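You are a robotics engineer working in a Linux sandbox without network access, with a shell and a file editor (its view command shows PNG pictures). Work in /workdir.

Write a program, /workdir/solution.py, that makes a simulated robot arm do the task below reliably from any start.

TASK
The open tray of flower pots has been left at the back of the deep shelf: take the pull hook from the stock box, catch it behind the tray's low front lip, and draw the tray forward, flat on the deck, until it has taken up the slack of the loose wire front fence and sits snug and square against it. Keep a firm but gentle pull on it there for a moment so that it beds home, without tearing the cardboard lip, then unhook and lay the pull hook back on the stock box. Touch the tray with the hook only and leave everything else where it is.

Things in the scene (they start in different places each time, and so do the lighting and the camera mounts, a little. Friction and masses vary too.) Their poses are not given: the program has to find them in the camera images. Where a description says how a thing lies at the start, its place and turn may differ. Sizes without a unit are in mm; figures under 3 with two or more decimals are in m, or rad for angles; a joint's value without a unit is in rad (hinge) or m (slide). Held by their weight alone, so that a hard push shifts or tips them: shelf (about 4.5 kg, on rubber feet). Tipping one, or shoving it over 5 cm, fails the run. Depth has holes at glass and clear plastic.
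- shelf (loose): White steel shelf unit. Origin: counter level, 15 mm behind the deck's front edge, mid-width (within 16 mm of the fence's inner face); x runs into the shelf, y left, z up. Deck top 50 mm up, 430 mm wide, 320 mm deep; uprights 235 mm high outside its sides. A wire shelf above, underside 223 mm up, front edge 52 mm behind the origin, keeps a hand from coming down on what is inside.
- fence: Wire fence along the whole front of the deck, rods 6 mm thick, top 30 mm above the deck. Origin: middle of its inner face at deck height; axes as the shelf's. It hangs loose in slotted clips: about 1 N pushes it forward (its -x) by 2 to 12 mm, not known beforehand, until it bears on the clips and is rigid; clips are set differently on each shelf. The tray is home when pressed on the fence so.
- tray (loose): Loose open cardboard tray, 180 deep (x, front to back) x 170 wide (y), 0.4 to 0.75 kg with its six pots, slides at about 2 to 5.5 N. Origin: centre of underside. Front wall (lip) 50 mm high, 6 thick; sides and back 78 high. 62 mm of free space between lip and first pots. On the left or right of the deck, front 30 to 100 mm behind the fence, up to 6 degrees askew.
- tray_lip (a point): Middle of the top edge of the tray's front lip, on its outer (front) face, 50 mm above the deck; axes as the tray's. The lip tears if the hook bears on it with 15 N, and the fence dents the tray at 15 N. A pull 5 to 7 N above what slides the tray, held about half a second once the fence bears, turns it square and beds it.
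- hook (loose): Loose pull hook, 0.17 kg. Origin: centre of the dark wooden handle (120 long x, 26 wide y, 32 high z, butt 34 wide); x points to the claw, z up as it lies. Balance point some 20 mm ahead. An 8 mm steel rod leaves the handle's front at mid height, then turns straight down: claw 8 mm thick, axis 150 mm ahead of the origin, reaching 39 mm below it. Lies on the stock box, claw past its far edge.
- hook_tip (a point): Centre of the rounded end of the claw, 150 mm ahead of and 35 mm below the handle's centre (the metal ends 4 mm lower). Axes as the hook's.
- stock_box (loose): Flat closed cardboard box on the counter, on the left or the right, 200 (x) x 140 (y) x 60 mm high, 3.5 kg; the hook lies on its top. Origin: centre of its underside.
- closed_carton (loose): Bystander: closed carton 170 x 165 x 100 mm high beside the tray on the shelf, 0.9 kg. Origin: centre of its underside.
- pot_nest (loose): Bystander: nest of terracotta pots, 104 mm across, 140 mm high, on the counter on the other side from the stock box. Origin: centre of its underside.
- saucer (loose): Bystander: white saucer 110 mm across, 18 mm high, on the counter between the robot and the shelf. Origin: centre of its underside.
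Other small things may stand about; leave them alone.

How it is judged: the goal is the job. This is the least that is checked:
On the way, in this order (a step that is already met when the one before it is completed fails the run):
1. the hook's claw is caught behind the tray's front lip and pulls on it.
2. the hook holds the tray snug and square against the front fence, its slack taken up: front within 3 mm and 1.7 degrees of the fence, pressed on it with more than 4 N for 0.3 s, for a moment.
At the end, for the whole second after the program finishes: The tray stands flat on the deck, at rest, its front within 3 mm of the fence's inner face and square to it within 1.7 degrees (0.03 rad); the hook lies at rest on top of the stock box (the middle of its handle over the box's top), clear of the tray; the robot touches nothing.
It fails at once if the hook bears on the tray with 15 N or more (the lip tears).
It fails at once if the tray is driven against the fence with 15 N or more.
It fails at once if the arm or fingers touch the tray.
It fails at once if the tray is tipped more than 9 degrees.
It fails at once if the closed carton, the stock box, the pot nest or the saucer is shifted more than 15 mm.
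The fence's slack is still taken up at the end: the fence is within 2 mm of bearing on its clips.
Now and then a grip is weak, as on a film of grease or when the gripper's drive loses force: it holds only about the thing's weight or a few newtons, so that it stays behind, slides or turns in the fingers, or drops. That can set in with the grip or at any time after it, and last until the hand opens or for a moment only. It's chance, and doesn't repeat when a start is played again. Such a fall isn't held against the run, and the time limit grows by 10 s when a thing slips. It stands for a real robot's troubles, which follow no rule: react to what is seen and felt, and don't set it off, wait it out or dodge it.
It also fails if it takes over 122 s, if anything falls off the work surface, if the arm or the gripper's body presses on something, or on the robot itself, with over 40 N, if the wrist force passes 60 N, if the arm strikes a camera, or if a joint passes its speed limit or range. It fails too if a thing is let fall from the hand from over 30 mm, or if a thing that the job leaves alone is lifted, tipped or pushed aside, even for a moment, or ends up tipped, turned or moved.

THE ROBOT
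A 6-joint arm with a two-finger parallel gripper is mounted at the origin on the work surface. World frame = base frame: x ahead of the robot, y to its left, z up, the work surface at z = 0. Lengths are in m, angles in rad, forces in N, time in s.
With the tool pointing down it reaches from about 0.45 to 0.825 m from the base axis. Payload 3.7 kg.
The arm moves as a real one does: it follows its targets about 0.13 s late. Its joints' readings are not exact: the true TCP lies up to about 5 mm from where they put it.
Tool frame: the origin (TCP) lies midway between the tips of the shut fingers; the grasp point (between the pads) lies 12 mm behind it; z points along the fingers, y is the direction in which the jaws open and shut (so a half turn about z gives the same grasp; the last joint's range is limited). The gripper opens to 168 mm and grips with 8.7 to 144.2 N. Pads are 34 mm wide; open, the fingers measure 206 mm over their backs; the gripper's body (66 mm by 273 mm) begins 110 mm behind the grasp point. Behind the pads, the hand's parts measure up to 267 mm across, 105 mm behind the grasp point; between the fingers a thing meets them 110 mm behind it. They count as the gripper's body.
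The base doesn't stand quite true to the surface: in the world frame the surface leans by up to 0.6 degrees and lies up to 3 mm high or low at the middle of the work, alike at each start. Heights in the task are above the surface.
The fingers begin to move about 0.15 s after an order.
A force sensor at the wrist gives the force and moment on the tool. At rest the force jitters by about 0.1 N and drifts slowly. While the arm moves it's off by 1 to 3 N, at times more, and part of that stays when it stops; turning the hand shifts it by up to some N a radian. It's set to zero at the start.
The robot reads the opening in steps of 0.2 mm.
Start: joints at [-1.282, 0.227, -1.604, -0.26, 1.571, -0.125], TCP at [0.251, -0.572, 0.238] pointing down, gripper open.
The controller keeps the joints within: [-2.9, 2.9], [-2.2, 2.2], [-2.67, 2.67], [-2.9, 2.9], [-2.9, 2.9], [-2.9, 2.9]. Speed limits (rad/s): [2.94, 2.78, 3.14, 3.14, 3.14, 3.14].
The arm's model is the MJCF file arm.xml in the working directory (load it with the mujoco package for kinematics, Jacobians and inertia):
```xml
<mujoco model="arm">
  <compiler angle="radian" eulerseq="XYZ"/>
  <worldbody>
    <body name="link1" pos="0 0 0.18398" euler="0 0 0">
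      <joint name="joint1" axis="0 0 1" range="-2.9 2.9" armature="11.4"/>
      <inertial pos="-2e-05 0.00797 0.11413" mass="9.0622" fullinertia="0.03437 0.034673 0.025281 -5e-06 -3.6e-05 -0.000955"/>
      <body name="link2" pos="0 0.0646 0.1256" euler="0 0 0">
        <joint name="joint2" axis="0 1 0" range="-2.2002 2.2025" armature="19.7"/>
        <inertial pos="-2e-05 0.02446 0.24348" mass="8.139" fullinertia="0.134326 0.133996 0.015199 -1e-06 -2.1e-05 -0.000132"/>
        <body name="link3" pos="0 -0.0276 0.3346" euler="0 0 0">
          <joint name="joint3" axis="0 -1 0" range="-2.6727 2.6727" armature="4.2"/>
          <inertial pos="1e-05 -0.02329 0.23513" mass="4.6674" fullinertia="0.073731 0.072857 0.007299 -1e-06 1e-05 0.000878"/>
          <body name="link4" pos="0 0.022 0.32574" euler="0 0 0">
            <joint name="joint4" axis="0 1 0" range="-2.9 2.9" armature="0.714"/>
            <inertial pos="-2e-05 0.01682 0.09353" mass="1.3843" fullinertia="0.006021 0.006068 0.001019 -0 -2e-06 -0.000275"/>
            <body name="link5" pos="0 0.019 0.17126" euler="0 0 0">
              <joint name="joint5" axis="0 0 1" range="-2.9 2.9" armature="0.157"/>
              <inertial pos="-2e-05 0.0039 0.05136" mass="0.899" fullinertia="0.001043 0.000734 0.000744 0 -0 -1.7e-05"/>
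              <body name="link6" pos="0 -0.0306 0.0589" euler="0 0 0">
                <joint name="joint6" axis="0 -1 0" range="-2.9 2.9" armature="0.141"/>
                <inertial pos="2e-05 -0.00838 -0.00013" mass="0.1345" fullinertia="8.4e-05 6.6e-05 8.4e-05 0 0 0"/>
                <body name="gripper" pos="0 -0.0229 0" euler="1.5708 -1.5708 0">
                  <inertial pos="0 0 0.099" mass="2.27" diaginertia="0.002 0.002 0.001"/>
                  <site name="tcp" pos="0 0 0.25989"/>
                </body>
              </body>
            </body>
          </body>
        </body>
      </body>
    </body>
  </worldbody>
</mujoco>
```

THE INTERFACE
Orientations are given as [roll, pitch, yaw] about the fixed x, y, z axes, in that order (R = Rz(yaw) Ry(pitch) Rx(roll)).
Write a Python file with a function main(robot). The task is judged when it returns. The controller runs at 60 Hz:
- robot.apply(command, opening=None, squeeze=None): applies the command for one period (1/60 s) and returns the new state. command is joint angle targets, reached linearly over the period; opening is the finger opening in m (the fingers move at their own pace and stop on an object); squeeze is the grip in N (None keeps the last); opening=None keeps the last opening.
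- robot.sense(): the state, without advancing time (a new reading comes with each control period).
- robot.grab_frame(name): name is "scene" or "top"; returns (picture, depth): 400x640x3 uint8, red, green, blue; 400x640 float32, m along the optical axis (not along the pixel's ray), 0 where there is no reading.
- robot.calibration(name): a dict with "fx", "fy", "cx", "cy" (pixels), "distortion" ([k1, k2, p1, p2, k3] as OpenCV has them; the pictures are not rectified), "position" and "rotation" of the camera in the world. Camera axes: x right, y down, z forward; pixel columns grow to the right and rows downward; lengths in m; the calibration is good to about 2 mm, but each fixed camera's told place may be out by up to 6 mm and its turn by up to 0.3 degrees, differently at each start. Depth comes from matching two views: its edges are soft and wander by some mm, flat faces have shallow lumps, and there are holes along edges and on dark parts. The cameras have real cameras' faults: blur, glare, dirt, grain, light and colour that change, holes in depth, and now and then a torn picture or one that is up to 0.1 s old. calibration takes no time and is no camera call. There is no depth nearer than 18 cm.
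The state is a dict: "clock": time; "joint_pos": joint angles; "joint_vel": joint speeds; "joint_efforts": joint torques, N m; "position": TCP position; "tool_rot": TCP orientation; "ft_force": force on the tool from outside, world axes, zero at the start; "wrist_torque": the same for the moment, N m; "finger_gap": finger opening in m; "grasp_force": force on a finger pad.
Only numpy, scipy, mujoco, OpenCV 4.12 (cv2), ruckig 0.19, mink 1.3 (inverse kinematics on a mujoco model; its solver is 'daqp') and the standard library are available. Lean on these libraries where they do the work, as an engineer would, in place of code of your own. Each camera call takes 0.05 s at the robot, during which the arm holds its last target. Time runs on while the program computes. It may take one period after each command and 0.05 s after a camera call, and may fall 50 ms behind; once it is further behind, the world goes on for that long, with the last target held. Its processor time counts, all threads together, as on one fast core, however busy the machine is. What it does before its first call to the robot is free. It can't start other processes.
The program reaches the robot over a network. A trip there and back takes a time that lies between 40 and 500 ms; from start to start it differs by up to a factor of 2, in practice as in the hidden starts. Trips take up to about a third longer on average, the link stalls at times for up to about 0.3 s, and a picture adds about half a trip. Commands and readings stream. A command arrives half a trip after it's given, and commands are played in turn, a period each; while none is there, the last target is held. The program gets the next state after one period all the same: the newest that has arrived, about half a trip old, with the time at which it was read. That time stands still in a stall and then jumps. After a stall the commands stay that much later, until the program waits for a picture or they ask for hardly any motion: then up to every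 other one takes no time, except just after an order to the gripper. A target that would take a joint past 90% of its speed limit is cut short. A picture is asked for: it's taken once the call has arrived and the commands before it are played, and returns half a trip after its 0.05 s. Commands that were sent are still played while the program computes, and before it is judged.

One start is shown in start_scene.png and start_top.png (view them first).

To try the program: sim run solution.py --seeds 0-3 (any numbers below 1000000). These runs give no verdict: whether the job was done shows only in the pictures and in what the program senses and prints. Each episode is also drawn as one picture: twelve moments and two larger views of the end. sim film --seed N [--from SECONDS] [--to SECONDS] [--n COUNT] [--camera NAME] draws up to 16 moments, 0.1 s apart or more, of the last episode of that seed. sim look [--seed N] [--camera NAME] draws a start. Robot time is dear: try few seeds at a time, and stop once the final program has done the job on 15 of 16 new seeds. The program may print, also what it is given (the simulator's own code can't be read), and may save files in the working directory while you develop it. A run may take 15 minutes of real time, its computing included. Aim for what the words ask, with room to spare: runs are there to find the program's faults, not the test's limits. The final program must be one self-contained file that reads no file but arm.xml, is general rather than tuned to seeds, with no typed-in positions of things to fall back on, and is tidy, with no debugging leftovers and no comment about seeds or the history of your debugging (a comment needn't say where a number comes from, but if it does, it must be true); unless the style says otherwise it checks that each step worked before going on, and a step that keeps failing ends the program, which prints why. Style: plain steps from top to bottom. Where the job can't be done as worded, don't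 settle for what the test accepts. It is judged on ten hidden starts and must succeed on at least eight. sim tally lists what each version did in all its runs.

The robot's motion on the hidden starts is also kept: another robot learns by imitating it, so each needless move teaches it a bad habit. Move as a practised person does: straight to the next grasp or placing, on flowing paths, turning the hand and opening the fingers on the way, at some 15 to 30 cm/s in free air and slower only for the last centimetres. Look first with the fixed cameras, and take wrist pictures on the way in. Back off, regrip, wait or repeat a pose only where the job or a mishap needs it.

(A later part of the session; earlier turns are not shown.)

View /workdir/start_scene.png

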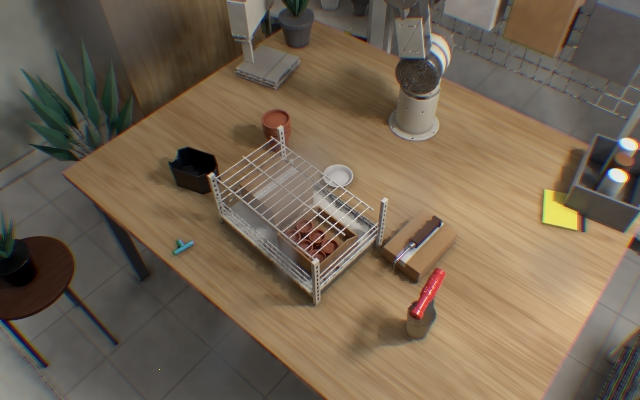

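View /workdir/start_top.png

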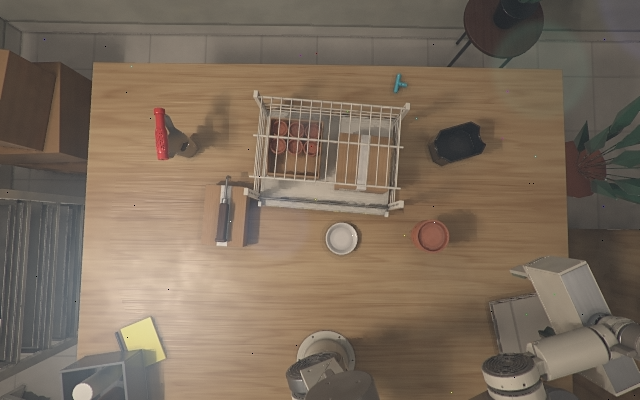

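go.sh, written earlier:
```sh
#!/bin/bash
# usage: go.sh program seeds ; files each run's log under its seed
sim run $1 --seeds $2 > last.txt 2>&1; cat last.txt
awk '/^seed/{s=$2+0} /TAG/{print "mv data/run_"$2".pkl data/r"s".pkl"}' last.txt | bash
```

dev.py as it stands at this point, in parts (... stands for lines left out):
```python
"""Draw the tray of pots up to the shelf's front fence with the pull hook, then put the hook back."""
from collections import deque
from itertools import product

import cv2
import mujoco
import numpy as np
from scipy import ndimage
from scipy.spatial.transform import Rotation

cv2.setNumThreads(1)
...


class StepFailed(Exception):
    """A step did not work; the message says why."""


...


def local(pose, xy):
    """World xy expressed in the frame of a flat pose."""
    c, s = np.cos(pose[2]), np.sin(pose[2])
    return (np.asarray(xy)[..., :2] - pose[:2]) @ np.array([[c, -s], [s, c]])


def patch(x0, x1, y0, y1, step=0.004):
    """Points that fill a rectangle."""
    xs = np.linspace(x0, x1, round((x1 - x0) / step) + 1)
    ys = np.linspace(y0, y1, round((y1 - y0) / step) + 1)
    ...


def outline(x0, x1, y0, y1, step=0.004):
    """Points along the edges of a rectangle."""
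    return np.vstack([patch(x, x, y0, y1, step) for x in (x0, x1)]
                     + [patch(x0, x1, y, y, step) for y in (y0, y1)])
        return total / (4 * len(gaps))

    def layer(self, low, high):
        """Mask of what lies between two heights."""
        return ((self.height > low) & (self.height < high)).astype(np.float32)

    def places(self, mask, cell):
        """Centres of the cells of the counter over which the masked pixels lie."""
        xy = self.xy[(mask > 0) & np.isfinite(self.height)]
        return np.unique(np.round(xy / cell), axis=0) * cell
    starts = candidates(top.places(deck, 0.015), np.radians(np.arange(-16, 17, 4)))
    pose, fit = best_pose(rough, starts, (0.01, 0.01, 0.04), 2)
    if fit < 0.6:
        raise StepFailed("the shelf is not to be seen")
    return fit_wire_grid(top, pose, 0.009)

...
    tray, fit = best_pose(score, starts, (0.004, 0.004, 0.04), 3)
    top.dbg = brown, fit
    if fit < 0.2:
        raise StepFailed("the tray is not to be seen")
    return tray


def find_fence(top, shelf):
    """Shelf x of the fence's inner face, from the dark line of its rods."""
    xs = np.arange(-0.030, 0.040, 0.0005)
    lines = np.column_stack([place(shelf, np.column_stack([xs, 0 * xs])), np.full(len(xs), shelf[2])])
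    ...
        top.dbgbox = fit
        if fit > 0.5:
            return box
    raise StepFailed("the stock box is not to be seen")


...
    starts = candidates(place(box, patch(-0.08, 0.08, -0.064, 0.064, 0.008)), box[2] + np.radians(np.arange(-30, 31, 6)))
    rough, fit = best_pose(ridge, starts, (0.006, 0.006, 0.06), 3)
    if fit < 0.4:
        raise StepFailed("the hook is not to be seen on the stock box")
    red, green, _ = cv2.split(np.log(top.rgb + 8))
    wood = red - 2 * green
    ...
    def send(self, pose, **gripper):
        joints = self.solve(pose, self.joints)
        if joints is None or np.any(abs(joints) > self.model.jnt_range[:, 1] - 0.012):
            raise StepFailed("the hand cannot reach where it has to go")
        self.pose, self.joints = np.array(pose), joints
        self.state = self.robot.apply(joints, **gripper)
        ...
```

```bash
cd /workdir; cat > solution.py <<'E'
"""Draw the tray of pots up to the shelf's front fence with the pull hook, then put the hook back.

Units are metres, radians and newtons. Heights are above the counter.
  flat pose: (x, y, yaw).
  pose:      (x, y, z, pitch, yaw) of the hook or of the hand's grasp point. At zero pitch the hook
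             lies level and the fingers point down; a positive pitch dips the claw and leans the
             hand away from the robot.
  grip:      (x, y, z, pitch): the grasp point in the hook's frame, and hook pitch minus hand pitch.
"""
from collections import deque
from itertools import product

import cv2
import mujoco
import numpy as np
from scipy.spatial.transform import Rotation

cv2.setNumThreads(1)
DT = 1 / 60

# The shelf, in its own frame. The wire grid and the uprights' places were measured in pictures.
DECK_Z, FENCE_Z, GRID_Z, UPRIGHT_Z = 0.050, 0.080, 0.228, 0.235
GRID_BARS_X = (0.055, 0.174, 0.289)
GRID_WIRES_Y = 0.0289 * np.arange(-7, 8)
UPRIGHTS = np.array(list(product((0.010, 0.295), (-0.222, 0.222))))

# The tray, the stock box and the hook.
TRAY_DEPTH, TRAY_WIDTH, TRAY_HEIGHT = 0.180, 0.170, 0.078
LIP_Z, CARTON_Z = 0.100, 0.150
BOX_Z, BOX_LENGTH = 0.060, 0.200
HANDLE_LENGTH, HANDLE_WIDTH, HANDLE_HEIGHT = 0.120, 0.026, 0.032
BALANCE_POINT = 0.020
HOOK_TIP = np.array([0.150, 0.0, -0.035])
ROD = np.linspace((0.085, 0, 0), (0.150, 0, 0), 12)
CLAW = np.linspace((0.150, 0, -0.007), HOOK_TIP, 5)
TIP_TO_FRONT = 0.010        # the lip's thickness and the claw's radius

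# The way the job is done.
OPENING, SQUEEZE = 0.070, 120.0
TRAVEL_SPEED, DRAW_SPEED, CREEP_SPEED = 0.27, 0.05, 0.004
PASS_Z, PULL_Z = LIP_Z + 0.027, LIP_Z - 0.021   # the tip, over the lip and behind it
OUTSIDE_X = -0.040          # the tip, in front of the shelf
OVERREACH = 0.028           # the tip comes down this far behind the tray's front
BED_FORCE, BED_TIME = 6.0, 0.5                  # pull above what slides the tray, and for how long
MAX_PULL = 11.5
STIFFNESS = 9000.0          # N/m of commanded travel against the fence, on the high side
ARM_GIVE = 0.05e-3          # m/N that the hand stays behind its target under the pull
WRIST_LEVER = 0.335         # wrist moment per newton of pull on the claw
ELBOW_EASE = 2.60           # postures are chosen to bend the elbow no further than this
LAST_START = 98.0           # no new try begins after this many seconds


class StepFailed(Exception):
    """A step did not work; the message says why."""


class Slipped(StepFailed):
    """The hook did not stay in place in the fingers or on the lip; a fresh grip may cure it."""


# ------------------------------------------------------------------ geometry

def place(pose, points):
    """World xy of points given in the frame of a flat pose (or of many flat poses)."""
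    x, y, yaw = np.moveaxis(np.asarray(pose, float), -1, 0)[..., None]
    u, v = np.atleast_2d(points).T
    c, s = np.cos(yaw), np.sin(yaw)
    xy = np.stack([x + c * u - s * v, y + s * u + c * v], -1)
    return xy if np.ndim(points) > 1 else xy[..., 0, :]


def local(pose, xy):
    """World xy expressed in the frame of a flat pose."""
    c, s = np.cos(pose[2]), np.sin(pose[2])
    return (np.asarray(xy)[..., :2] - pose[:2]) @ np.array([[c, -s], [s, c]])


def patch(x0, x1, y0, y1, step=0.004):
    """Points that fill a rectangle."""
    xs = np.linspace(x0, x1, round((x1 - x0) / step) + 1)
    ys = np.linspace(y0, y1, round((y1 - y0) / step) + 1)
    return np.stack(np.meshgrid(xs, ys), -1).reshape(-1, 2)


def outline(x0, x1, y0, y1, step):
    """Points along the edges of a rectangle."""
    return np.vstack([patch(x, x, y0, y1, step) for x in (x0, x1)]
                     + [patch(x0, x1, y, y, step) for y in (y0, y1)])


def turn(pitch, yaw):
    """Rotation matrix (or matrices) of a pitch and a yaw."""
    return Rotation.from_euler("yz", np.stack(np.broadcast_arrays(pitch, yaw), -1)).as_matrix()


def raised(pose, height):
    return pose + np.array([0, 0, height, 0, 0])


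def hand_for(grip, point, target, pitch, yaw):
    """Hand pose that puts a point of the hook on a target, with the hook at this pitch and yaw."""
    return np.r_[target - turn(pitch, yaw) @ (point - grip[:3]), pitch - grip[3], yaw]


def hook_points(hand, grips, points):
    """Where points of the held hook are in the world, one row for each grip."""
    grips = np.atleast_2d(grips)
    turns = turn(hand[3] + grips[:, 3], hand[4])
    return hand[:3] + (np.atleast_2d(points) - grips[:, None, :3]) @ turns.transpose(0, 2, 1)


def candidates(places, yaws):
    """Every flat pose with one of the places and one of the yaws."""
    return np.column_stack([np.repeat(places, len(yaws), 0), np.tile(yaws, len(places))])


def best_fit(score, guesses, step):
    """The best of the guesses, refined on ever finer grids, and its score."""
    around = np.array(list(product((0, -0.5, 0.5, -1, 1), repeat=len(step)))) * step
    for scale in (1, 0.5, 0.25):
        guesses = guesses[np.argmax(score(guesses))] + scale * around
    scores = score(guesses)
    return guesses[np.argmax(scores)], scores.max()


# ------------------------------------------------------------------ seeing

class Camera:
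    """A fixed camera and its latest picture, with heights taken from the counter as it sees it."""

    def __init__(self, robot, name):
        self.robot, self.name = robot, name
        cal = robot.calibration(name)
        self.K = np.array([[cal["fx"], 0, cal["cx"]], [0, cal["fy"], cal["cy"]], [0, 0, 1]])
        self.maps = cv2.initUndistortRectifyMap(
            self.K, np.asarray(cal["distortion"]), None, self.K, (640, 400), cv2.CV_32FC1)
        self.position = np.array(cal["position"], float)
        self.R = Rotation.from_euler("xyz", cal["rotation"]).as_matrix()
        v, u = np.mgrid[:400, :640]
        self.rays = np.dstack([u, v, np.ones_like(u)]) @ (self.R @ np.linalg.inv(self.K)).T
        self.first_height = None
        self.look()

    def look(self):
        picture, depth = self.robot.grab_frame(self.name)
        self.rgb = cv2.remap(picture, *self.maps, cv2.INTER_CUBIC).astype(np.float32)
        depth = cv2.remap(depth, *self.maps, cv2.INTER_NEAREST)
        points = self.position + self.rays * np.where(depth > 0, depth, np.nan)[..., None]
        if self.first_height is None:
            self.counter = fit_counter(points[::3, ::3].reshape(-1, 3))
        self.xy = points[..., :2]
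        self.height = (points[..., 2] - plane_z(self.counter, self.xy)).astype(np.float32)
        if self.first_height is None:
            self.first_height = self.height

    def shift(self, offset):
        """Correct the camera's told place."""
        self.position[:2] += offset
        self.xy += offset

    def pixels(self, xy, height):
        points = np.concatenate([xy, (plane_z(self.counter, xy) + height)[..., None]], -1)
        seen = (points - self.position) @ (self.R @ self.K.T)
        return (seen[..., :2] / seen[..., 2:]).astype(np.float32)

    def sample(self, image, poses, points, height):
        """Values of an image where the points appear, one row for each flat pose."""
        pixels = self.pixels(place(np.atleast_2d(poses), points), height)
        return cv2.remap(image, pixels, None, cv2.INTER_LINEAR)

    def mean(self, image, poses, points, height):
        return self.sample(image, poses, points, height).mean(1)

    def contrast(self, image, poses, span, width, heights, gaps):
        """Inside minus outside of an image, across the outline of a block at each flat pose."""
        eye = local(np.mean(poses, 0), self.position)
        limits = np.array([span, (-width / 2, width / 2)])
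        total = 0
        for axis, end, gap in product((0, 1), (0, 1), gaps):
            out = np.eye(2)[axis] * (2 * end - 1)
            edge = np.linspace(limits[:, 0], limits[:, 1], 24)[2:-2]
            edge[:, axis] = limits[axis, end]
            # A side that faces the camera has its foot on the outline, any other its rim.
            height = heights[0] if (eye - edge[0]) @ out > 0 else heights[1]
            total += (self.mean(image, poses, edge - gap * out, height)
                      - self.mean(image, poses, edge + gap * out, height))
        return total / (4 * len(gaps))

    def layer(self, low, high):
        """Mask of what lies between two heights."""
        return ((self.height > low) & (self.height < high)).astype(np.float32)

    def places(self, mask, cell):
        """Centres of the cells of the counter over which the masked pixels lie."""
        xy = self.xy[(mask > 0) & np.isfinite(self.height)]
        return np.unique(np.round(xy / cell), axis=0) * cell


def plane_z(plane, xy):
    return xy @ plane[:2] + plane[2]


def fit_counter(points):
    """The plane of the counter, as (slope in x, slope in y, z at the base)."""
    points = points[np.linalg.norm(points[:, :2], axis=1) < 1.0]
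    terms = np.column_stack([points[:, :2], np.ones(len(points))])
    plane = np.zeros(3)
    for band in (0.03, 0.012, 0.008):
        on = abs(points[:, 2] - terms @ plane) < band
        plane = np.linalg.lstsq(terms[on], points[on, 2], rcond=None)[0]
    return plane


def find_shelf(top):
    """The shelf: roughly from its uprights and deck in depth, then from its wire grid."""
    deck, counter = top.layer(0.035, 0.075), top.layer(-0.02, 0.025)
    tall = cv2.GaussianBlur(cv2.dilate(top.layer(0.19, 0.25), np.ones((3, 3))), (0, 0), 2.5)
    strip, before = patch(-0.005, 0.02, -0.2, 0.2, 0.03), patch(-0.04, -0.04, -0.2, 0.2, 0.04)

    def score(poses):
        return (2 * top.mean(tall, poses, UPRIGHTS, GRID_Z) + top.mean(deck, poses, strip, DECK_Z)
                + top.mean(counter, poses, before, 0.0)) / 4

    guesses = candidates(top.places(deck, 0.015), np.radians(np.arange(-16, 17, 4)))
    if len(guesses):
        shelf, fit = best_fit(score, guesses, (0.01, 0.01, 0.04))
        if fit > 0.6:
            return fit_wire_grid(top, shelf, 0.009)
    raise StepFailed("the shelf is not to be seen")


def fit_wire_grid(camera, guess, reach):
    """The shelf pose near a guess that puts the wire grid on the picture's thin white lines."""
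    white = camera.rgb.min(2)
    lines = cv2.GaussianBlur(white, (0, 0), 0.7) - cv2.GaussianBlur(white, (0, 0), 2.0)
    tall = cv2.dilate(camera.layer(0.19, 0.25), np.ones((5, 5)))
    bars = np.vstack([patch(x, x, -0.21, 0.21, 0.011) for x in GRID_BARS_X])
    wires = np.vstack([patch(0.065, 0.28, y, y, 0.02) for y in GRID_WIRES_Y])

    def score(poses):
        grid = camera.mean(lines, poses, bars, GRID_Z) + camera.mean(lines, poses, wires, GRID_Z)
        # The uprights rule out a fit that is off by one wire.
        return grid * (1 + camera.mean(tall, poses, UPRIGHTS, GRID_Z))

    guesses = candidates(guess[:2] + patch(-reach, reach, -reach, reach, 0.003),
                         guess[2] + np.linspace(-0.03, 0.03, 5))
    return best_fit(score, guesses, (0.002, 0.002, 0.01))[0]


def find_fence(top, shelf):
    """Shelf x of the fence's inner face, from the dark line of its rods."""
    xs = np.arange(-0.025, 0.0195, 0.0005)
    lines = candidates(place(shelf, np.column_stack([xs, 0 * xs])), [shelf[2]])
    light = top.mean(np.log(top.rgb.mean(2) + 8), lines, patch(0, 0, -0.19, 0.19), FENCE_Z - 0.01)
    dip = np.minimum(light[:-24], light[24:]) - light[12:-12]
    return xs[12 + np.argmax(dip)] + 0.003


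def find_tray(top, shelf):
    """The middle of the tray's front, in the shelf's frame: a brown outline on the white deck."""
    unhidden = np.ones((400, 640), np.uint8)
    rods = [[(x, -0.22), (x, 0.22)] for x in GRID_BARS_X]
    rods += [[(GRID_BARS_X[0], y), (GRID_BARS_X[-1], y)] for y in GRID_WIRES_Y]
    for rod in rods:
        start, end = np.round(16 * top.pixels(place(shelf, rod), GRID_Z)).astype(int).tolist()
        cv2.line(unhidden, start, end, 0, 2, shift=4)

    # The closed carton marks the other half of the deck and shows the colour of cardboard.
    half, lid = patch(0.11, 0.21, 0.05, 0.17), top.layer(CARTON_Z - 0.012, CARTON_Z + 0.012)
    side = min((-1, 1), key=lambda s: top.mean(lid, shelf, half * (1, s), CARTON_Z)[0])
    red, _, blue = cv2.split(cv2.GaussianBlur(top.rgb, (0, 0), 0.5) + 8)
    tint = np.log(red / blue)
    white = np.percentile(top.sample(tint, shelf, patch(-0.01, 0.02, -0.19, 0.19), DECK_Z), 40)
    card = np.percentile(top.sample(tint, shelf, half * (1, -side), CARTON_Z), 70)
    brown = (np.clip((tint - white) / (card - white), 0, 1) - 0.5).astype(np.float32) * unhidden

    def score(poses):
        return top.contrast(brown, poses, (0, TRAY_DEPTH), TRAY_WIDTH,
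                            (DECK_Z, DECK_Z + TRAY_HEIGHT), (0.002, 0.005, 0.009))

    guesses = candidates(place(shelf, patch(-0.02, 0.125, 0.07, 0.14, 0.006) * (1, side)),
                         shelf[2] + np.radians(np.arange(-9, 10, 3)))
    tray, fit = best_fit(score, guesses, (0.004, 0.004, 0.04))
    if not fit > 0.2:
        raise StepFailed("the tray is not to be seen")
    return np.r_[local(shelf, tray), tray[2] - shelf[2]]


def find_box(top):
    """The stock box, from the outline of its top in depth."""
    lid = cv2.GaussianBlur(top.layer(BOX_Z - 0.015, BOX_Z + 0.04), (0, 0), 1.5)
    inside = np.vstack([outline(-0.094, 0.094, -0.064, 0.064, 0.012),
                        patch(-0.07, 0.07, -0.04, 0.04, 0.03)])
    outside = outline(-0.106, 0.106, -0.076, 0.076, 0.012)

    def score(poses):
        return top.mean(lid, poses, inside, BOX_Z) - top.mean(lid, poses, outside, BOX_Z)

    guesses = candidates(top.places(cv2.blur(lid, (31, 31)) > 0.7, 0.01),
                         np.radians(np.arange(-30, 31, 6)))
    if len(guesses):
        box, fit = best_fit(score, guesses, (0.008, 0.008, 0.06))
        if fit > 0.5:
            return box
    raise StepFailed("the stock box is not to be seen")


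def find_hook(top, box):
    """The hook on the box: a ridge in depth, then the outline of the dark handle in colour."""
    rise = np.clip(np.nan_to_num(top.height - BOX_Z, nan=0.02) / HANDLE_HEIGHT, 0, 1)
    red, green, _ = cv2.split(np.log(top.rgb + 8))
    wood = red - 2 * green
    handle = patch(-0.055, 0.055, -0.008, 0.008, 0.008)
    beside = outline(-0.07, 0.07, -0.024, 0.024, 0.008)
    top_z = BOX_Z + HANDLE_HEIGHT

    def ridge(poses):
        return top.mean(rise, poses, handle, top_z) - top.mean(rise, poses, beside, top_z)

    def edges(poses):
        return ridge(poses) + top.contrast(
            wood, poses, (-HANDLE_LENGTH / 2, HANDLE_LENGTH / 2), HANDLE_WIDTH,
            (BOX_Z + 0.004, top_z - 0.004), (0.002, 0.004))

    guesses = candidates(place(box, patch(-0.08, 0.08, -0.064, 0.064, 0.008)),
                         box[2] + np.radians(np.arange(-30, 31, 6)))
    rough, fit = best_fit(ridge, guesses, (0.006, 0.006, 0.06))
    if fit < 0.4:
        raise StepFailed("the hook is not to be seen on the stock box")
    guesses = candidates(place(rough, patch(-0.009, 0.006, -0.003, 0.003, 0.003)),
                         rough[2] + np.linspace(-0.06, 0.06, 5))
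    return best_fit(edges, guesses, (0.002, 0.002, 0.02))[0]


class Site:
    """The two cameras and what they have shown of the work."""

    def __init__(self, robot):
        self.top, self.scene = Camera(robot, "top"), Camera(robot, "scene")
        # Each camera's told place is a little out: split their disagreement about the shelf.
        self.shelf = find_shelf(self.top)
        half_miss = (fit_wire_grid(self.scene, self.shelf, 0.021) - self.shelf)[:2] / 2
        self.top.shift(half_miss)
        self.scene.shift(-half_miss)
        self.shelf[:2] += half_miss
        self.counter = (self.top.counter + self.scene.counter) / 2
        level = plane_z(self.counter, self.shelf[:2])
        self.counter[2] += np.clip(level, -0.003, 0.003) - level

        self.fence = find_fence(self.top, self.shelf)
        self.tray = find_tray(self.top, self.shelf)
        self.box = find_box(self.top)
        x, y, yaw = find_hook(self.top, self.box)
        self.hook = np.r_[self.point((x, y), BOX_Z + HANDLE_HEIGHT / 2), 0.0, yaw]
        self.claw_side = 0      # +1 or -1 if the hook lies on its side, claw to its left or right

        frame = [(x + dx, y + dy, z) for x, y in UPRIGHTS for dx in (-0.01, 0.01)
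                 for dy in (-0.007, 0.007) for z in np.linspace(0, UPRIGHT_Z, 24)]
        for front, z in ((-0.02, DECK_Z), (-0.01, FENCE_Z), (0.052, 0.16), (0.052, UPRIGHT_Z)):
            frame += [(x, y, z) for x, y in outline(front, 0.3, -0.22, 0.22, 0.015)]
        self.steel = np.array([self.point(place(self.shelf, p[:2]), p[2]) for p in frame])

    def point(self, xy, height):
        """World point at a height above the counter."""
        return np.r_[xy, plane_z(self.counter, np.asarray(xy)) + height]

    def height(self, points):
        return points[..., 2] - plane_z(self.counter, points[..., :2])

    def see_grip(self, hand, grip, cameras):
        """How the hook sits in the hand, from its silhouette in the latest depth pictures."""
        on = np.vstack([ROD, CLAW, np.linspace((-0.05, 0, 0), (0.06, 0, 0), 5)])
        off = np.vstack([ROD + (0, 0.018, 0), ROD - (0, 0.018, 0),
                         np.linspace((0.165, 0, 0.005), (0.165, 0, -0.04), 8)])
        masks = []
        for camera in cameras:
            # The thin rod mostly shows as a hole in depth.
            new = np.isnan(camera.height) | (camera.height > camera.first_height + 0.025)
            new = np.where(np.isnan(camera.first_height), 0.5, new).astype(np.float32)
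            masks.append(cv2.GaussianBlur(new, (0, 0), 1.5))

        def score(grips):
            points = hook_points(hand, grips, np.vstack([on, off]))
            seen = np.mean([cv2.remap(mask, camera.pixels(points[..., :2], self.height(points)),
                                      None, cv2.INTER_LINEAR)
                            for camera, mask in zip(cameras, masks)], 0)
            change = np.minimum(abs(grips - grip) @ (1, 0, 4, 0.1), 0.06) + 3 * abs(grips[:, 1])
            return seen[:, :len(on)].mean(1) - seen[:, len(on):].mean(1) - change

        guesses = np.array(list(product(np.arange(-0.06, 0.061, 0.01), (-0.006, 0, 0.006),
                                        (0.003, 0.015), np.arange(-0.9, 1.7, 0.04) - hand[3])))
        return best_fit(score, guesses, (0.006, 0.004, 0.006, 0.04))[0]

    def see_loose_hook(self):
        """Find the hook wherever it has come to lie: a handle-sized thing that was not there."""
        top = self.top
        bare = np.nan_to_num(top.first_height)
        bare[np.all(abs(local(self.box, top.xy)) < (0.17, 0.075), -1)] = 0.0
        bare[np.all(abs(local(self.box, top.xy)) < (0.105, 0.075), -1)] = BOX_Z
        on_shelf = local(self.shelf, top.xy)
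        ignored = (on_shelf[..., 0] > self.tray[0] - 0.005) & (abs(on_shelf[..., 1]) < 0.25)
        ignored |= cv2.dilate(top.layer(0.17, 2.0), np.ones((9, 9))) > 0
        ignored |= np.isnan(top.first_height) | (top.height < -0.02)
        rise = cv2.medianBlur(np.nan_to_num(top.height - bare, nan=0.02) * ~ignored, 3)
        thick = cv2.morphologyEx((rise > 0.014).astype(np.uint8), cv2.MORPH_OPEN, np.ones((5, 5)))
        count, labels, stats, _ = cv2.connectedComponentsWithStats(thick)
        if count < 2:
            raise StepFailed("the hook is not to be seen")
        blob = (labels == 1 + np.argmax(stats[1:, cv2.CC_STAT_AREA])).astype(np.uint8)
        known = np.isfinite(top.height)
        whole, crest = (blob > 0) & known, (cv2.erode(blob, np.ones((5, 5))) > 0) & known
        if not 150 < blob.sum() < 600 or crest.sum() < 25:
            raise StepFailed("the hook's handle is not to be seen")
        middle = top.xy[crest].mean(0)
        axis = np.linalg.svd(top.xy[crest] - middle, full_matrices=False)[2][0]
        slope, height = np.polyfit((top.xy[crest] - middle) @ axis, top.height[crest], 1)
        metal = np.clip(cv2.dilate(rise, np.ones((3, 3))) / 0.01, 0, 1)

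        def pointing(sign):
            pitch, yaw = -np.arctan(sign * slope), np.arctan2(*(sign * axis)[::-1])
            butt = sign * np.percentile((top.xy[whole] - middle) @ (sign * axis), 1)
            corner = self.point(middle + butt * axis, height + butt * slope)
            centre = corner + turn(pitch, yaw) @ (HANDLE_LENGTH / 2, 0, -HANDLE_HEIGHT / 2)
            return np.r_[centre, pitch, yaw]

        def shows(pose, points):
            points = pose[:3] + points @ turn(*pose[3:]).T
            return top.mean(metal, (0, 0, 0), points[:, :2], self.height(points))[0]

        self.hook = max(map(pointing, (-1, 1)), key=lambda pose: shows(pose, ROD))
        left, right = (shows(self.hook, CLAW[2:, (0, 2, 1)] * (1, sign, 1)) for sign in (-1, 1))
        self.claw_side = int(np.sign(left - right)) if abs(left - right) > 0.4 else 0


# ------------------------------------------------------------------ moving

class Arm:
    """Streams hand poses to the robot and keeps its latest readings."""

    DOWN = np.diag([1.0, -1.0, -1.0])
    GRASP_DEPTH = 0.012

    def __init__(self, robot, model):
        self.robot, self.model, self.data = robot, model, mujoco.MjData(model)
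        self.state = robot.sense()
        self.readings = deque([self.state], maxlen=30)
        self.joints = np.array(self.state["joint_pos"])
        self.pose = self.seen_pose()

    def seen_pose(self):
        """The hand pose in the latest reading, which lags the commanded one."""
        R = Rotation.from_euler("xyz", self.state["tool_rot"]).as_matrix()
        _, pitch, yaw = Rotation.from_matrix(R @ self.DOWN).as_euler("xyz")
        return np.r_[self.state["position"] - self.GRASP_DEPTH * R[:, 2], pitch, yaw]

    def felt(self, key, count=4):
        return np.mean([state[key] for state in list(self.readings)[-count:]], 0)

    def has_hook(self):
        return self.state["finger_gap"] > 0.004 and self.opening == 0

    def grips_firmly(self):
        return (abs(self.state["finger_gap"] - HANDLE_WIDTH) < 0.003
                and self.felt("grasp_force") > SQUEEZE / 2)

    def solve(self, pose):
        """Joint angles for a hand pose, by Newton steps from the present ones, or None."""
        R = turn(*pose[3:]) @ self.DOWN
        tcp = pose[:3] + self.GRASP_DEPTH * R[:, 2]
        jacobian = np.zeros((6, 6))
        self.data.qpos[:] = self.joints
        for _ in range(40):
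            mujoco.mj_kinematics(self.model, self.data)
            mujoco.mj_comPos(self.model, self.data)
            twist = Rotation.from_matrix(R @ self.data.site_xmat[0].reshape(3, 3).T).as_rotvec()
            error = np.r_[tcp - self.data.site_xpos[0], twist]
            if np.linalg.norm(error) < 1e-6:
                in_range = np.all(abs(self.data.qpos) < self.model.jnt_range[:, 1] - 0.015)
                return self.data.qpos.copy() if in_range else None
            mujoco.mj_jacSite(self.model, self.data, jacobian[:3], jacobian[3:], 0)
            step = np.linalg.solve(jacobian, error)
            self.data.qpos += step / max(1, abs(step).max() / 0.3)
        return None

    def send(self, pose):
        """Command a pose for one period. True if a new reading came back."""
        joints = self.solve(pose)
        if joints is None:
            raise StepFailed("the hand cannot reach where it has to go")
        self.pose, self.joints = pose, joints
        self.state = self.robot.apply(joints)
        fresh = self.state["clock"] > self.readings[-1]["clock"]
        if fresh:
            self.readings.append(self.state)
        return fresh

    def fingers(self, opening):
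        self.opening = opening
        self.robot.apply(self.joints, opening=opening, squeeze=SQUEEZE)

    def hold(self, done, seconds=1.5):
        """Keep still until a condition is met. False if it is not met in time."""
        for _ in range(round(seconds / DT)):
            if done():
                return True
            self.send(self.pose)
        return False

    def move(self, *legs, stop=None, blend=0.45):
        """Follow (pose, speed) legs with rounded corners. False if `stop` ended the move early."""
        poses, times = [self.pose], [0.0]
        for pose, speed in legs:
            change = pose - poses[-1]
            seconds = max(np.linalg.norm(change[:3]) / speed, *abs(change[3:]), DT)  # turns at 1 rad/s
            times.append(times[-1] + seconds)
            poses.append(pose)
        window = np.hanning(round(blend / DT) + 2)[1:-1]
        trail = deque([self.pose] * len(window), maxlen=len(window))
        now, end = 0.0, times[-1]
        while now < end + blend:
            now += DT
            trail.append([np.interp(min(now, end), times, axis) for axis in np.transpose(poses)])
            self.send(np.average(trail, 0, window))
            if stop and now < end and stop():
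                end = now
        return end == times[-1]


def strain(arm, site, hand):
    """Zero if a hand pose is in easy reach and well clear of the shelf, more the worse it is."""
    joints = arm.solve(hand)
    if joints is None:
        return np.inf
    steel = (site.steel - hand[:3]) @ turn(*hand[3:])
    body_and_fingers = (((0, 0, 0.18), (0.033, 0.137, 0.075)), ((0, 0, 0.05), (0.017, 0.055, 0.062)))
    room = min(np.linalg.norm(np.maximum(abs(steel - centre) - half, 0), axis=1).min()
               for centre, half in body_and_fingers)
    if room < 0.005:
        return np.inf
    return 100 * max(abs(joints[2]) - ELBOW_EASE, 0) + 500 * max(0.018 - room, 0)


def choose(options, oddness, trouble, what):
    """The option with the least oddness plus trouble; the costly trouble is worked out lazily."""
    best, least = None, np.inf
    for option in sorted(options, key=lambda option: oddness(*option)):
        if oddness(*option) >= least:
            break
        cost = oddness(*option) + trouble(*option)
        if cost < least:
            best, least = option, cost
    if best is None:
        raise StepFailed(f"the arm has no room to {what}")
    return best


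def travel(site, start, goal, nose):
    """Legs to a goal that keep what reaches `nose` ahead of the hand in front of the uprights."""
    legs, limit = [], -0.03 - nose
    goal_x, goal_y = local(site.shelf, goal)
    for gate in np.sign(goal_y - local(site.shelf, start)[1]) * np.array([-0.28, -0.17, 0.17, 0.28]):
        x, y = local(site.shelf, start)
        share = (gate - y) / (goal_y - y + 1e-9)
        if 0 < share < 1 and x + share * (goal_x - x) > limit:
            start = start + share * (goal - start)
            start[:2] = place(site.shelf, (limit, gate))
            legs.append((start, TRAVEL_SPEED))
    return legs + [(goal, TRAVEL_SPEED)]


def at_tray(site, grip, dip, x, height):
    """Hand pose with the hook's tip in line with the middle of the lip, at a shelf x and a height."""
    target = site.point(place(site.shelf, (x, site.tray[1])), height)
    return hand_for(grip, HOOK_TIP, target, dip, site.shelf[2])


# ------------------------------------------------------------------ the steps

def survey(robot):
    """Find everything with the fixed cameras, taking new pictures if the first are no good."""
    for tries_left in (2, 1, 0):
        try:
            return Site(robot)
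        except StepFailed:
            if not tries_left:
                raise


def plan_grip(arm, site, for_pulling):
    """Where to hold the hook, and how far to dip its claw at the tray.

    The dip lifts the gripper's body over the uprights and makes the claw bear low on the lip.
    """
    def grip_of(along, lean):
        return np.array([along, 0, 0.003, site.hook[3] - lean])

    def oddness(along, lean, dip):
        return 200 * abs(along - BALANCE_POINT) + 4 * abs(lean + 0.14) + 6 * abs(dip - 0.21)

    def trouble(along, lean, dip):
        grip = grip_of(along, lean)
        hands = [hand_for(grip, np.zeros(3), site.hook[:3], *site.hook[3:])]
        if for_pulling:
            hands += [at_tray(site, grip, dip, x, z) for x, z in
                      ((OUTSIDE_X, PASS_Z), (site.tray[0] + OVERREACH, PULL_Z), (-0.005, PULL_Z))]
        return sum(strain(arm, site, hand) for hand in hands)

    options = product((0.03, 0.02, 0.01, 0.0, -0.02), 0.07 * np.arange(-6, 9),
                      0.035 * np.arange(4, 11) if for_pulling else [0.21])
    along, lean, dip = choose(options, oddness, trouble, "work with the hook")
    return grip_of(along, lean), dip


def take_hook(arm, site, grip):
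    """Come down on the handle and close the fingers on it."""
    grasp = hand_for(grip, np.zeros(3), site.hook[:3], *site.hook[3:])
    above = raised(grasp, 0.19 - site.height(grasp))
    arm.fingers(OPENING)
    arm.move(*travel(site, arm.pose, above, 0.03), (raised(grasp, 0.025), 0.2), (grasp, 0.08))
    arm.fingers(0.0)
    arm.hold(lambda: arm.felt("grasp_force") > SQUEEZE / 2)
    if not arm.has_hook():
        raise Slipped("the fingers closed on nothing")


def carry_to_shelf(arm, site, grip, dip):
    """Bring the claw in front of the tray and see that the hook still sits as it was taken."""
    def has_moved(cameras):
        cameras[-1].look()
        seen = site.see_grip(arm.pose, grip, cameras)
        taken_tip, seen_tip = hook_points(arm.pose, [grip, seen], HOOK_TIP)[:, 0]
        return np.any(abs(seen_tip - taken_tip) > (0.012, 0.02, 0.012))

    lifted = raised(arm.pose, 0.06)
    arm.move((lifted, 0.15), *travel(site, lifted, at_tray(site, grip, dip, OUTSIDE_X, PASS_Z), 0.13),
             stop=lambda: not arm.has_hook())
    if not arm.grips_firmly():
        raise Slipped("the grip gave way while the hook was carried")
    if has_moved([site.scene]) and has_moved([site.scene, site.top]):
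        raise Slipped("the hook moved in the fingers while it was carried")


def catch_lip(arm, site, grip, dip):
    """Reach over the lip and lower the claw behind it. Returns a gauge of the pull on the claw."""
    zero = []

    def take_zero():
        # The readings lag, so the first ones of this move still show the hand at rest.
        if np.linalg.norm(arm.seen_pose()[:3] - start[:3]) < 0.0003 or not zero:
            zero.append(arm.state)
        return not arm.grips_firmly()

    start, x = arm.pose, site.tray[0] + OVERREACH
    arm.move((at_tray(site, grip, dip, x, PASS_Z), 0.18), (at_tray(site, grip, dip, x, PULL_Z), 0.08),
             stop=take_zero)
    if not arm.grips_firmly():
        raise Slipped("the grip gave way over the tray")

    # In motion the wrist's moment is much steadier than its force, so the pull is read from that.
    left = turn(0.0, site.shelf[2])[:, 1]
    ahead = (turn(dip, 0.0) @ (HOOK_TIP - grip[:3]))[0]
    moment_zero = np.median([state["wrist_torque"] @ left for state in zero])
    lift_zero = np.median([state["ft_force"][2] for state in zero])

    def pull():
        moment = arm.felt("wrist_torque", 3) @ left - moment_zero
        return -(moment + ahead * (arm.felt("ft_force", 3)[2] - lift_zero)) / WRIST_LEVER

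    return pull


def draw_tray(arm, site, grip, dip, pull):
    """Slide the tray until it is about to meet the fence. Returns the pull that slides it."""
    base = local(site.shelf, at_tray(site, grip, dip, 0.0, PULL_Z))[0]
    lip_x = site.tray[0] + TIP_TO_FRONT
    stroke = site.tray[0] - max(site.fence + 0.003, 0.007)
    x, speed = site.tray[0] + OVERREACH, 0.0
    caught_x, pulls = None, []
    for _ in range(round(8.0 / DT)):
        # The stroke counts from where the lip is felt, or from a cautious guess until it is.
        goal = (lip_x + 0.006 if caught_x is None else max(caught_x, lip_x - 0.007)) - stroke
        speed = min(speed + 0.2 * DT, DRAW_SPEED, np.sqrt(0.2 * max(x - goal, 0)))
        x -= speed * DT
        if not arm.send(at_tray(site, grip, dip, x, PULL_Z)):
            continue
        if not arm.grips_firmly():
            raise Slipped("the grip gave way as the tray was drawn")
        seen_x = local(site.shelf, arm.seen_pose())[0] - base
        if caught_x is None and seen_x < lip_x + 0.012 and pull() > 1.0:
            caught_x = seen_x + 0.001
        if caught_x is not None:
            pulls.append(pull())
        if len(pulls) > 30 and np.mean(pulls[-30:]) < 0.4:
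            raise Slipped("the claw came off the lip")
        if seen_x < goal + 0.004:
            break
    if caught_x is None and stroke > 0.025:
        raise Slipped("the claw did not catch the lip")
    return np.clip(np.median(pulls or [0]), 2.0, 5.5)


def bed_tray(arm, site, grip, dip, pull, slide):
    """Take up the fence's slack, then keep a firm, gentle pull on the tray for a moment.

    The fence turns rigid without warning and is felt late. So the travel that has been commanded
    but not yet felt is never more than would bring the pull to its goal against a rigid fence.
    """
    base = local(site.shelf, at_tray(site, grip, dip, 0.0, PULL_Z))[0]
    goal = min(slide + BED_FORCE, MAX_PULL)
    x = local(site.shelf, arm.pose)[0] - base
    last_x = min(site.fence, 0.005) + TIP_TO_FRONT - 0.026
    commanded = deque([np.inf], maxlen=48)
    held = 0.0
    for _ in range(round(35.0 / DT)):
        if not arm.send(at_tray(site, grip, dip, x, PULL_Z)):
            continue
        if not arm.grips_firmly():
            raise Slipped("the grip gave way at the fence")
        force = pull()
        held = held + DT if force > goal - 1.0 else 0.0
        if held > BED_TIME:
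            return
        if x < last_x:
            break
        commanded.append(x)
        seen_x = local(site.shelf, arm.seen_pose())[0] - base
        unfelt = min(seen_x - x - ARM_GIVE * force, commanded[0] - x)
        step = 0.3 * ((goal - force) / STIFFNESS - unfelt)
        x -= np.clip(step, -CREEP_SPEED * DT if force > goal else 0.0, CREEP_SPEED * DT)
    raise Slipped("the pull never came up against the fence")


def unhook(arm, site, grip, dip):
    """Legs that ease the claw off the lip, lift it out and draw it clear of the shelf."""
    x = local(site.shelf, hook_points(arm.pose, grip, HOOK_TIP)[0, 0])[0]
    return [(at_tray(site, grip, dip, x + 0.010, PULL_Z), 0.04),
            (at_tray(site, grip, dip, x + 0.014, PASS_Z), 0.12),
            (at_tray(site, grip, dip, OUTSIDE_X, PASS_Z), 0.2)]


def free_hook(arm, site, grip):
    """After a slip: see how the hook hangs now and bring it clear of the tray. Returns the grip."""
    forward = np.r_[turn(0.0, site.shelf[2])[:, 0], 0, 0]
    if site.height(hook_points(arm.pose, grip, HOOK_TIP)[0, 0]) < LIP_Z:
        arm.move((arm.pose + 0.006 * forward, 0.04), (raised(arm.pose + 0.018 * forward, 0.05), 0.1))
    for _ in range(4):
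        arm.hold(lambda: np.linalg.norm(arm.seen_pose()[:3] - arm.pose[:3]) < 0.002)
        site.scene.look()
        site.top.look()
        grip = site.see_grip(arm.pose, grip, [site.scene, site.top]) * (1, 0, 1, 1)
        tip = hook_points(arm.pose, grip, HOOK_TIP)[0, 0]
        tip_x, hand_x = local(site.shelf, tip)[0], local(site.shelf, arm.pose)[0]
        if tip_x < OUTSIDE_X + 0.015 or not arm.has_hook():
            return grip
        if site.height(tip) > LIP_Z + 0.012:
            out = arm.pose + (OUTSIDE_X - tip_x) * forward
            rise, = choose([(0.02 * k,) for k in range(7)], lambda rise: 20 * rise,
                           lambda rise: strain(arm, site, raised(out, rise)), "draw the hook out")
            arm.move((raised(out, rise), 0.12))
            return grip
        # The hook swivels in the fingers with its claw left in the tray: rise around the claw.
        length = np.linalg.norm(tip - arm.pose[:3])
        span = np.sqrt(max(length ** 2 - (arm.pose[2] + 0.055 - tip[2]) ** 2, 0))
        arm.move((raised(arm.pose + (min(tip_x - span, 0.015) - hand_x) * forward, 0.055), 0.1))
    raise StepFailed("the hook does not come free of the tray")


def lay_hook(arm, site, grip, way_out):
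    """Carry the hook to the stock box, lower it until the box bears it, and let go."""
    def resting(x, y, pitch):
        """Hand pose with the hook at this pitch touching the box, its claw past the far edge."""
        fulcrum = np.array([BOX_LENGTH / 2 - x, 0, -0.004])
        parts = np.array([(-0.06, 0, -0.016), (0.06, 0, -0.016), HOOK_TIP - (0.006, 0, 0.006)])
        butt, neck, tip = (parts - fulcrum) @ turn(pitch, 0.0).T
        edge = site.point(place(site.box, (BOX_LENGTH / 2 - min(tip[0], 0), y)),
                          BOX_Z - min(butt[2], neck[2], 0))
        return hand_for(grip, fulcrum, edge, pitch, site.box[2])

    pitches = [p for p in 0.07 * np.arange(-4, 24) if -0.5 < p - grip[3] < 0.8]
    x, y, pitch = choose(product((-0.012, -0.028), (0, -0.025, 0.025), pitches),
                         lambda x, y, pitch: 20 * abs(x) + 20 * abs(y) + 15 * abs(pitch),
                         lambda *spot: strain(arm, site, resting(*spot)), "lay the hook down")
    # A hook that hangs steeply is swung up level over the box's far edge.
    swing = [np.r_[resting(x, y, p)[:3], pitch - grip[3], site.box[2]]
             for p in np.linspace(pitch, min(pitch, 0.14), 1 + round(max(pitch - 0.14, 0) / 0.07))]
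    above = raised(swing[0], 0.065)
    start = way_out[-1][0] if way_out else arm.pose
    arm.move(*way_out, *travel(site, start, above, HOOK_TIP[0] - grip[0]),
             (raised(swing[0], 0.008), 0.12), *[(raised(pose, 0.008), 0.06) for pose in swing[1:]],
             stop=lambda: not arm.has_hook())

    # Feel for the box, never more than a little ahead of the readings.
    rest, free = swing[-1], None
    for _ in range(round(5.0 / DT)):
        if not arm.has_hook():
            raise Slipped("the hook fell on the way to the stock box")
        seen = arm.seen_pose()[2] - rest[2]
        if free is None and seen < 0.0085:
            free = min(arm.felt("ft_force", 8)[2], 0.0)
        if seen < -0.008 or free is not None and arm.felt("ft_force", 3)[2] > free + 2.5:
            break
        height = arm.pose[2] - rest[2]
        arm.send(raised(rest, np.clip(seen - 0.002, height - 0.015 * DT, height)))
    gap = arm.state["finger_gap"]
    arm.fingers(OPENING)
    if not arm.hold(lambda: arm.state["finger_gap"] > gap + 0.004):
        raise StepFailed("the fingers do not open")


def withdraw(arm, site):
    """Lift the open hand off the hook, and see that the hook and the tray are where they belong."""
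    arm.move((raised(arm.pose, 0.08), 0.2))
    site.top.look()
    site.tray = find_tray(site.top, site.shelf)


def look_again(arm, site):
    """After a mishap: take the arm out of the top camera's view, and find the tray and the hook."""
    arm.fingers(OPENING)
    lifted = raised(arm.pose, max(0.2 - site.height(arm.pose), 0.02))
    side = -np.sign(arm.pose[1])
    for tries_left in (1, 0):
        aside = np.r_[site.point(place(site.shelf, (-0.18, side * 0.33)), 0.22), 0, site.shelf[2]]
        arm.move((lifted, 0.2), *travel(site, lifted, aside, 0.03))
        site.top.look()
        try:
            site.tray = find_tray(site.top, site.shelf)
            return site.see_loose_hook()
        except StepFailed:
            if not tries_left:
                raise
        lifted, side = arm.pose, -side


def do_job(robot, model):
    site = survey(robot)
    arm = Arm(robot, model)
    bedded = False
    for _ in range(5):
        on_box = np.all(abs(local(site.box, site.hook)) < (0.08, 0.055))
        if bedded and on_box:
            return
        if arm.state["clock"] > LAST_START:
            raise StepFailed("there is no time for another try")
        if on_box and site.claw_side:
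            raise StepFailed("the hook lies on its side")
        for_pulling = on_box
        grip, dip = plan_grip(arm, site, for_pulling)
        try:
            take_hook(arm, site, grip)
            if for_pulling:
                carry_to_shelf(arm, site, grip, dip)
                pull = catch_lip(arm, site, grip, dip)
                slide = draw_tray(arm, site, grip, dip, pull)
                bed_tray(arm, site, grip, dip, pull, slide)
                bedded = True
                way_out = unhook(arm, site, grip, dip)
            else:
                way_out = [(raised(arm.pose, 0.2 - site.height(arm.pose)), 0.15)]
            lay_hook(arm, site, grip, way_out)
            if bedded:
                withdraw(arm, site)
                return
        except Slipped as mishap:
            print(f"Mishap: {mishap}.")
            try:
                if arm.has_hook():
                    lay_hook(arm, site, free_hook(arm, site, grip), [])
            except Slipped as mishap:
                print(f"Mishap: {mishap}.")
        look_again(arm, site)
    raise StepFailed("the hook keeps slipping")


def main(robot):
    model = mujoco.MjModel.from_xml_path("arm.xml")
    try:
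        do_job(robot, model)
        print("Done: the tray is home and the hook is back on the stock box.")
    except StepFailed as reason:
        print(f"Stopped: {reason}.")
E
cat > trace.py <<'E'

np.set_printoptions(precision=4,suppress=True,linewidth=200)
def _tr(name,show):
    f=globals()[name]
    def g(*a,**k):
        r=f(*a,**k); print('%5.1f'%_w.sense()['clock'],name,show(a,r)); return r
    globals()[name]=g
_tr('survey',lambda a,s:f'shelf {s.shelf} tray {s.tray} fence {s.fence:.4f} hook {s.hook}')
_tr('plan_grip',lambda a,r:r)
_tr('draw_tray',lambda a,r:'%.2f'%r)
_tr('bed_tray',lambda a,r:'pull %.2f front %.4f'%(a[4](),local(a[1].shelf,hook_points(a[0].pose,a[2],HOOK_TIP)[0,0])[0]-.009))
_tr('free_hook',lambda a,r:r)
_tr('lay_hook',lambda a,r:f'h {a[1].height(a[0].pose):.4f} elbow {min(l[0][2] for l in _w.log):.2f}')
_tr('withdraw',lambda a,r:f'{r} tray {a[1].tray}')
_tr('look_again',lambda a,r:f'tray {a[1].tray} hook {a[1].hook} in box {local(a[1].box,a[1].hook)} side {a[1].claw_side}')
_sg=Site.see_grip
def _sg2(s,h,g,c):
    r=_sg(s,h,g,c); print('      grip',len(c),r,'tip',np.diff(hook_points(h,[g,r],HOOK_TIP)[:,0],axis=0)[0]); return r
Site.see_grip=_sg2
E
cat solution.py trace.py logwrap.py > dev.py; mv trace.py trace_part.txt; ./go.sh dev.py 10-17 | grep -v -e TAG -e drawn
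```

```text
seed 10: ran (27.79 s, 0.22 s of it while the program computed)
  peaks (forces smoothed over 0.04 s; joint_speed as a share of its limit): {'wrist_N': 28.81, 'joint_speed': 0.3}
  printed:
      0.9 survey shelf [ 0.5896  0.0216 -0.0636] tray [ 0.0585 -0.104   0.0474] fence 0.0080 hook [ 0.3642  0.2654  0.0755  0.     -0.0397]
      0.9 plan_grip (array([0.02 , 0.   , 0.003, 0.14 ]), np.float64(0.31500000000000006))
          grip 1 [ 0.0193 -0.0115  0.003   0.215 ] tip [-0.0046  0.0118 -0.0084]
     12.1 draw_tray 2.06
     18.6 bed_tray pull 9.63 front 0.0005
     24.3 lay_hook h 0.0776 elbow -2.55
     25.6 withdraw None tray [ 0.003  -0.1159 -0.0224]
    Done: the tray is home and the hook is back on the stock box.
seed 11: ran (33.03 s, 0.25 s of it while the program computed)
  peaks (forces smoothed over 0.04 s; joint_speed as a share of its limit): {'wrist_N': 20.15, 'joint_speed': 0.36}
  printed:
      1.0 survey shelf [ 0.5031 -0.0392 -0.0836] tray [ 0.0545  0.0988 -0.0724] fence 0.0100 hook [ 0.3168  0.3765  0.0762  0.     -0.0125]
      1.0 plan_grip (array([0.02 , 0.   , 0.003, 0.28 ]), np.float64(0.21000000000000002))
          grip 1 [0.0193 0.003  0.003  0.26  ] tip [ 0.0017 -0.0032  0.0023]
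     12.5 draw_tray 2.00
     24.0 bed_tray pull 7.35 front -0.0054
     29.3 lay_hook h 0.0779 elbow -2.65
     30.6 withdraw None tray [-0.0023  0.0986  0.    ]
    Done: the tray is home and the hook is back on the stock box.
seed 12: ran (29.71 s, 0.26 s of it while the program computed)
  peaks (forces smoothed over 0.04 s; joint_speed as a share of its limit): {'wrist_N': 11.47, 'joint_speed': 0.31}
  printed:
      0.8 survey shelf [ 0.4946  0.1061 -0.0598] tray [ 0.041  -0.0895 -0.0747] fence 0.0055 hook [ 0.3675  0.4451  0.0703  0.     -0.1422]
      0.8 plan_grip (array([0.02 , 0.   , 0.003, 0.21 ]), np.float64(0.21000000000000002))
          grip 1 [ 0.0178 -0.003   0.003   0.23  ] tip [ 0.0011  0.0029 -0.0029]
     12.6 draw_tray 2.22
     21.5 bed_tray pull 10.06 front -0.0086
     26.3 lay_hook h 0.0835 elbow -2.57
     27.5 withdraw None tray [-0.005  -0.0927  0.005 ]
    Done: the tray is home and the hook is back on the stock box.
seed 13: ran (28.31 s, 0.21 s of it while the program computed)
  peaks (forces smoothed over 0.04 s; joint_speed as a share of its limit): {'wrist_N': 29.76, 'joint_speed': 0.31}
  printed:
      0.7 survey shelf [ 0.5584  0.0353 -0.0436] tray [ 0.0743 -0.0954 -0.1071] fence 0.0025 hook [0.3411 0.3988 0.0732 0.     0.0872]
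      0.7 plan_grip (array([0.02 , 0.   , 0.003, 0.14 ]), np.float64(0.28))
          grip 1 [ 0.0208 -0.004   0.003   0.195 ] tip [-0.0047  0.0042 -0.0059]
     13.1 draw_tray 2.31
     19.3 bed_tray pull 10.16 front -0.0071
     25.2 lay_hook h 0.0774 elbow -2.55
     26.4 withdraw None tray [-0.0023 -0.1002  0.02  ]
    Done: the tray is home and the hook is back on the stock box.
seed 14: ran (27.47 s, 0.22 s of it while the program computed)
  peaks (forces smoothed over 0.04 s; joint_speed as a share of its limit): {'wrist_N': 25.27, 'joint_speed': 0.26}
  printed:
      0.8 survey shelf [ 0.57   -0.0116  0.0673] tray [0.065  0.0986 0.04  ] fence 0.0040 hook [ 0.4058 -0.2661  0.0787  0.      0.01  ]
      0.8 plan_grip (array([0.02 , 0.   , 0.003, 0.14 ]), np.float64(0.31500000000000006))
          grip 1 [ 0.02  -0.006  0.003  0.255] tip [-0.0099  0.0053 -0.0123]
          grip 2 [ 0.017  -0.0085  0.003   0.155 ] tip [ 0.0011  0.0086 -0.0026]
     10.6 draw_tray 2.99
     19.2 bed_tray pull 11.30 front -0.0062
     24.2 lay_hook h 0.0797 elbow -2.42
     25.4 withdraw None tray [-0.0053  0.1005 -0.01  ]
    Done: the tray is home and the hook is back on the stock box.
seed 15: ran (25.88 s, 0.23 s of it while the program computed)
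  peaks (forces smoothed over 0.04 s; joint_speed as a share of its limit): {'wrist_N': 23.26, 'joint_speed': 0.61}
  printed:
      0.8 survey shelf [ 0.5847  0.121  -0.0811] tray [ 0.0714  0.1011 -0.0374] fence 0.0020 hook [0.374  0.2792 0.0722 0.     0.0547]
      0.8 plan_grip (array([0.02 , 0.   , 0.003, 0.14 ]), np.float64(0.28))
          grip 1 [ 0.013  -0.0025  0.003   0.255 ] tip [-0.0024  0.0027 -0.0153]
          grip 2 [ 0.013 -0.005  0.003  0.185] tip [ 0.0037  0.0047 -0.0073]
     11.9 draw_tray 2.00
     17.9 bed_tray pull 7.42 front -0.0030
     22.5 lay_hook h 0.0776 elbow -2.55
     23.7 withdraw None tray [ 0.0005  0.1004 -0.005 ]
    Done: the tray is home and the hook is back on the stock box.
seed 16: ran (28.81 s, 0.23 s of it while the program computed)
  peaks (forces smoothed over 0.04 s; joint_speed as a share of its limit): {'wrist_N': 23.82, 'joint_speed': 0.28}
  printed:
      1.0 survey shelf [ 0.5657 -0.1065 -0.0287] tray [ 0.0385 -0.1139  0.0874] fence 0.0015 hook [ 0.4103  0.2405  0.0704  0.     -0.0897]
      1.0 plan_grip (array([0.02 , 0.   , 0.003, 0.14 ]), np.float64(0.17500000000000002))
          grip 1 [0.017 0.    0.003 0.215] tip [-0.0019  0.0001 -0.0097]
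     12.4 draw_tray 2.04
     18.9 bed_tray pull 9.62 front -0.0068
     25.2 lay_hook h 0.0778 elbow -2.52
     26.5 withdraw None tray [ 0.0016 -0.1132  0.005 ]
    Done: the tray is home and the hook is back on the stock box.
seed 17: ran (28.82 s, 0.23 s of it while the program computed)
  peaks (forces smoothed over 0.04 s; joint_speed as a share of its limit): {'wrist_N': 11.85, 'joint_speed': 0.3}
  printed:
      1.0 survey shelf [ 0.5529 -0.1384 -0.0238] tray [0.052  0.0977 0.02  ] fence 0.0105 hook [0.4531 0.2696 0.0737 0.     0.1247]
      1.0 plan_grip (array([0.02 , 0.   , 0.003, 0.14 ]), np.float64(0.28))
          grip 1 [ 0.0138 -0.0065  0.003   0.14  ] tip [ 0.0062  0.0064 -0.0017]
     12.4 draw_tray 2.39
     21.1 bed_tray pull 10.96 front -0.0041
     25.1 lay_hook h 0.0853 elbow -2.45
     26.4 withdraw None tray [ 0.0021  0.0948 -0.005 ]
    Done: the tray is home and the hook is back on the stock box.
8 run
```

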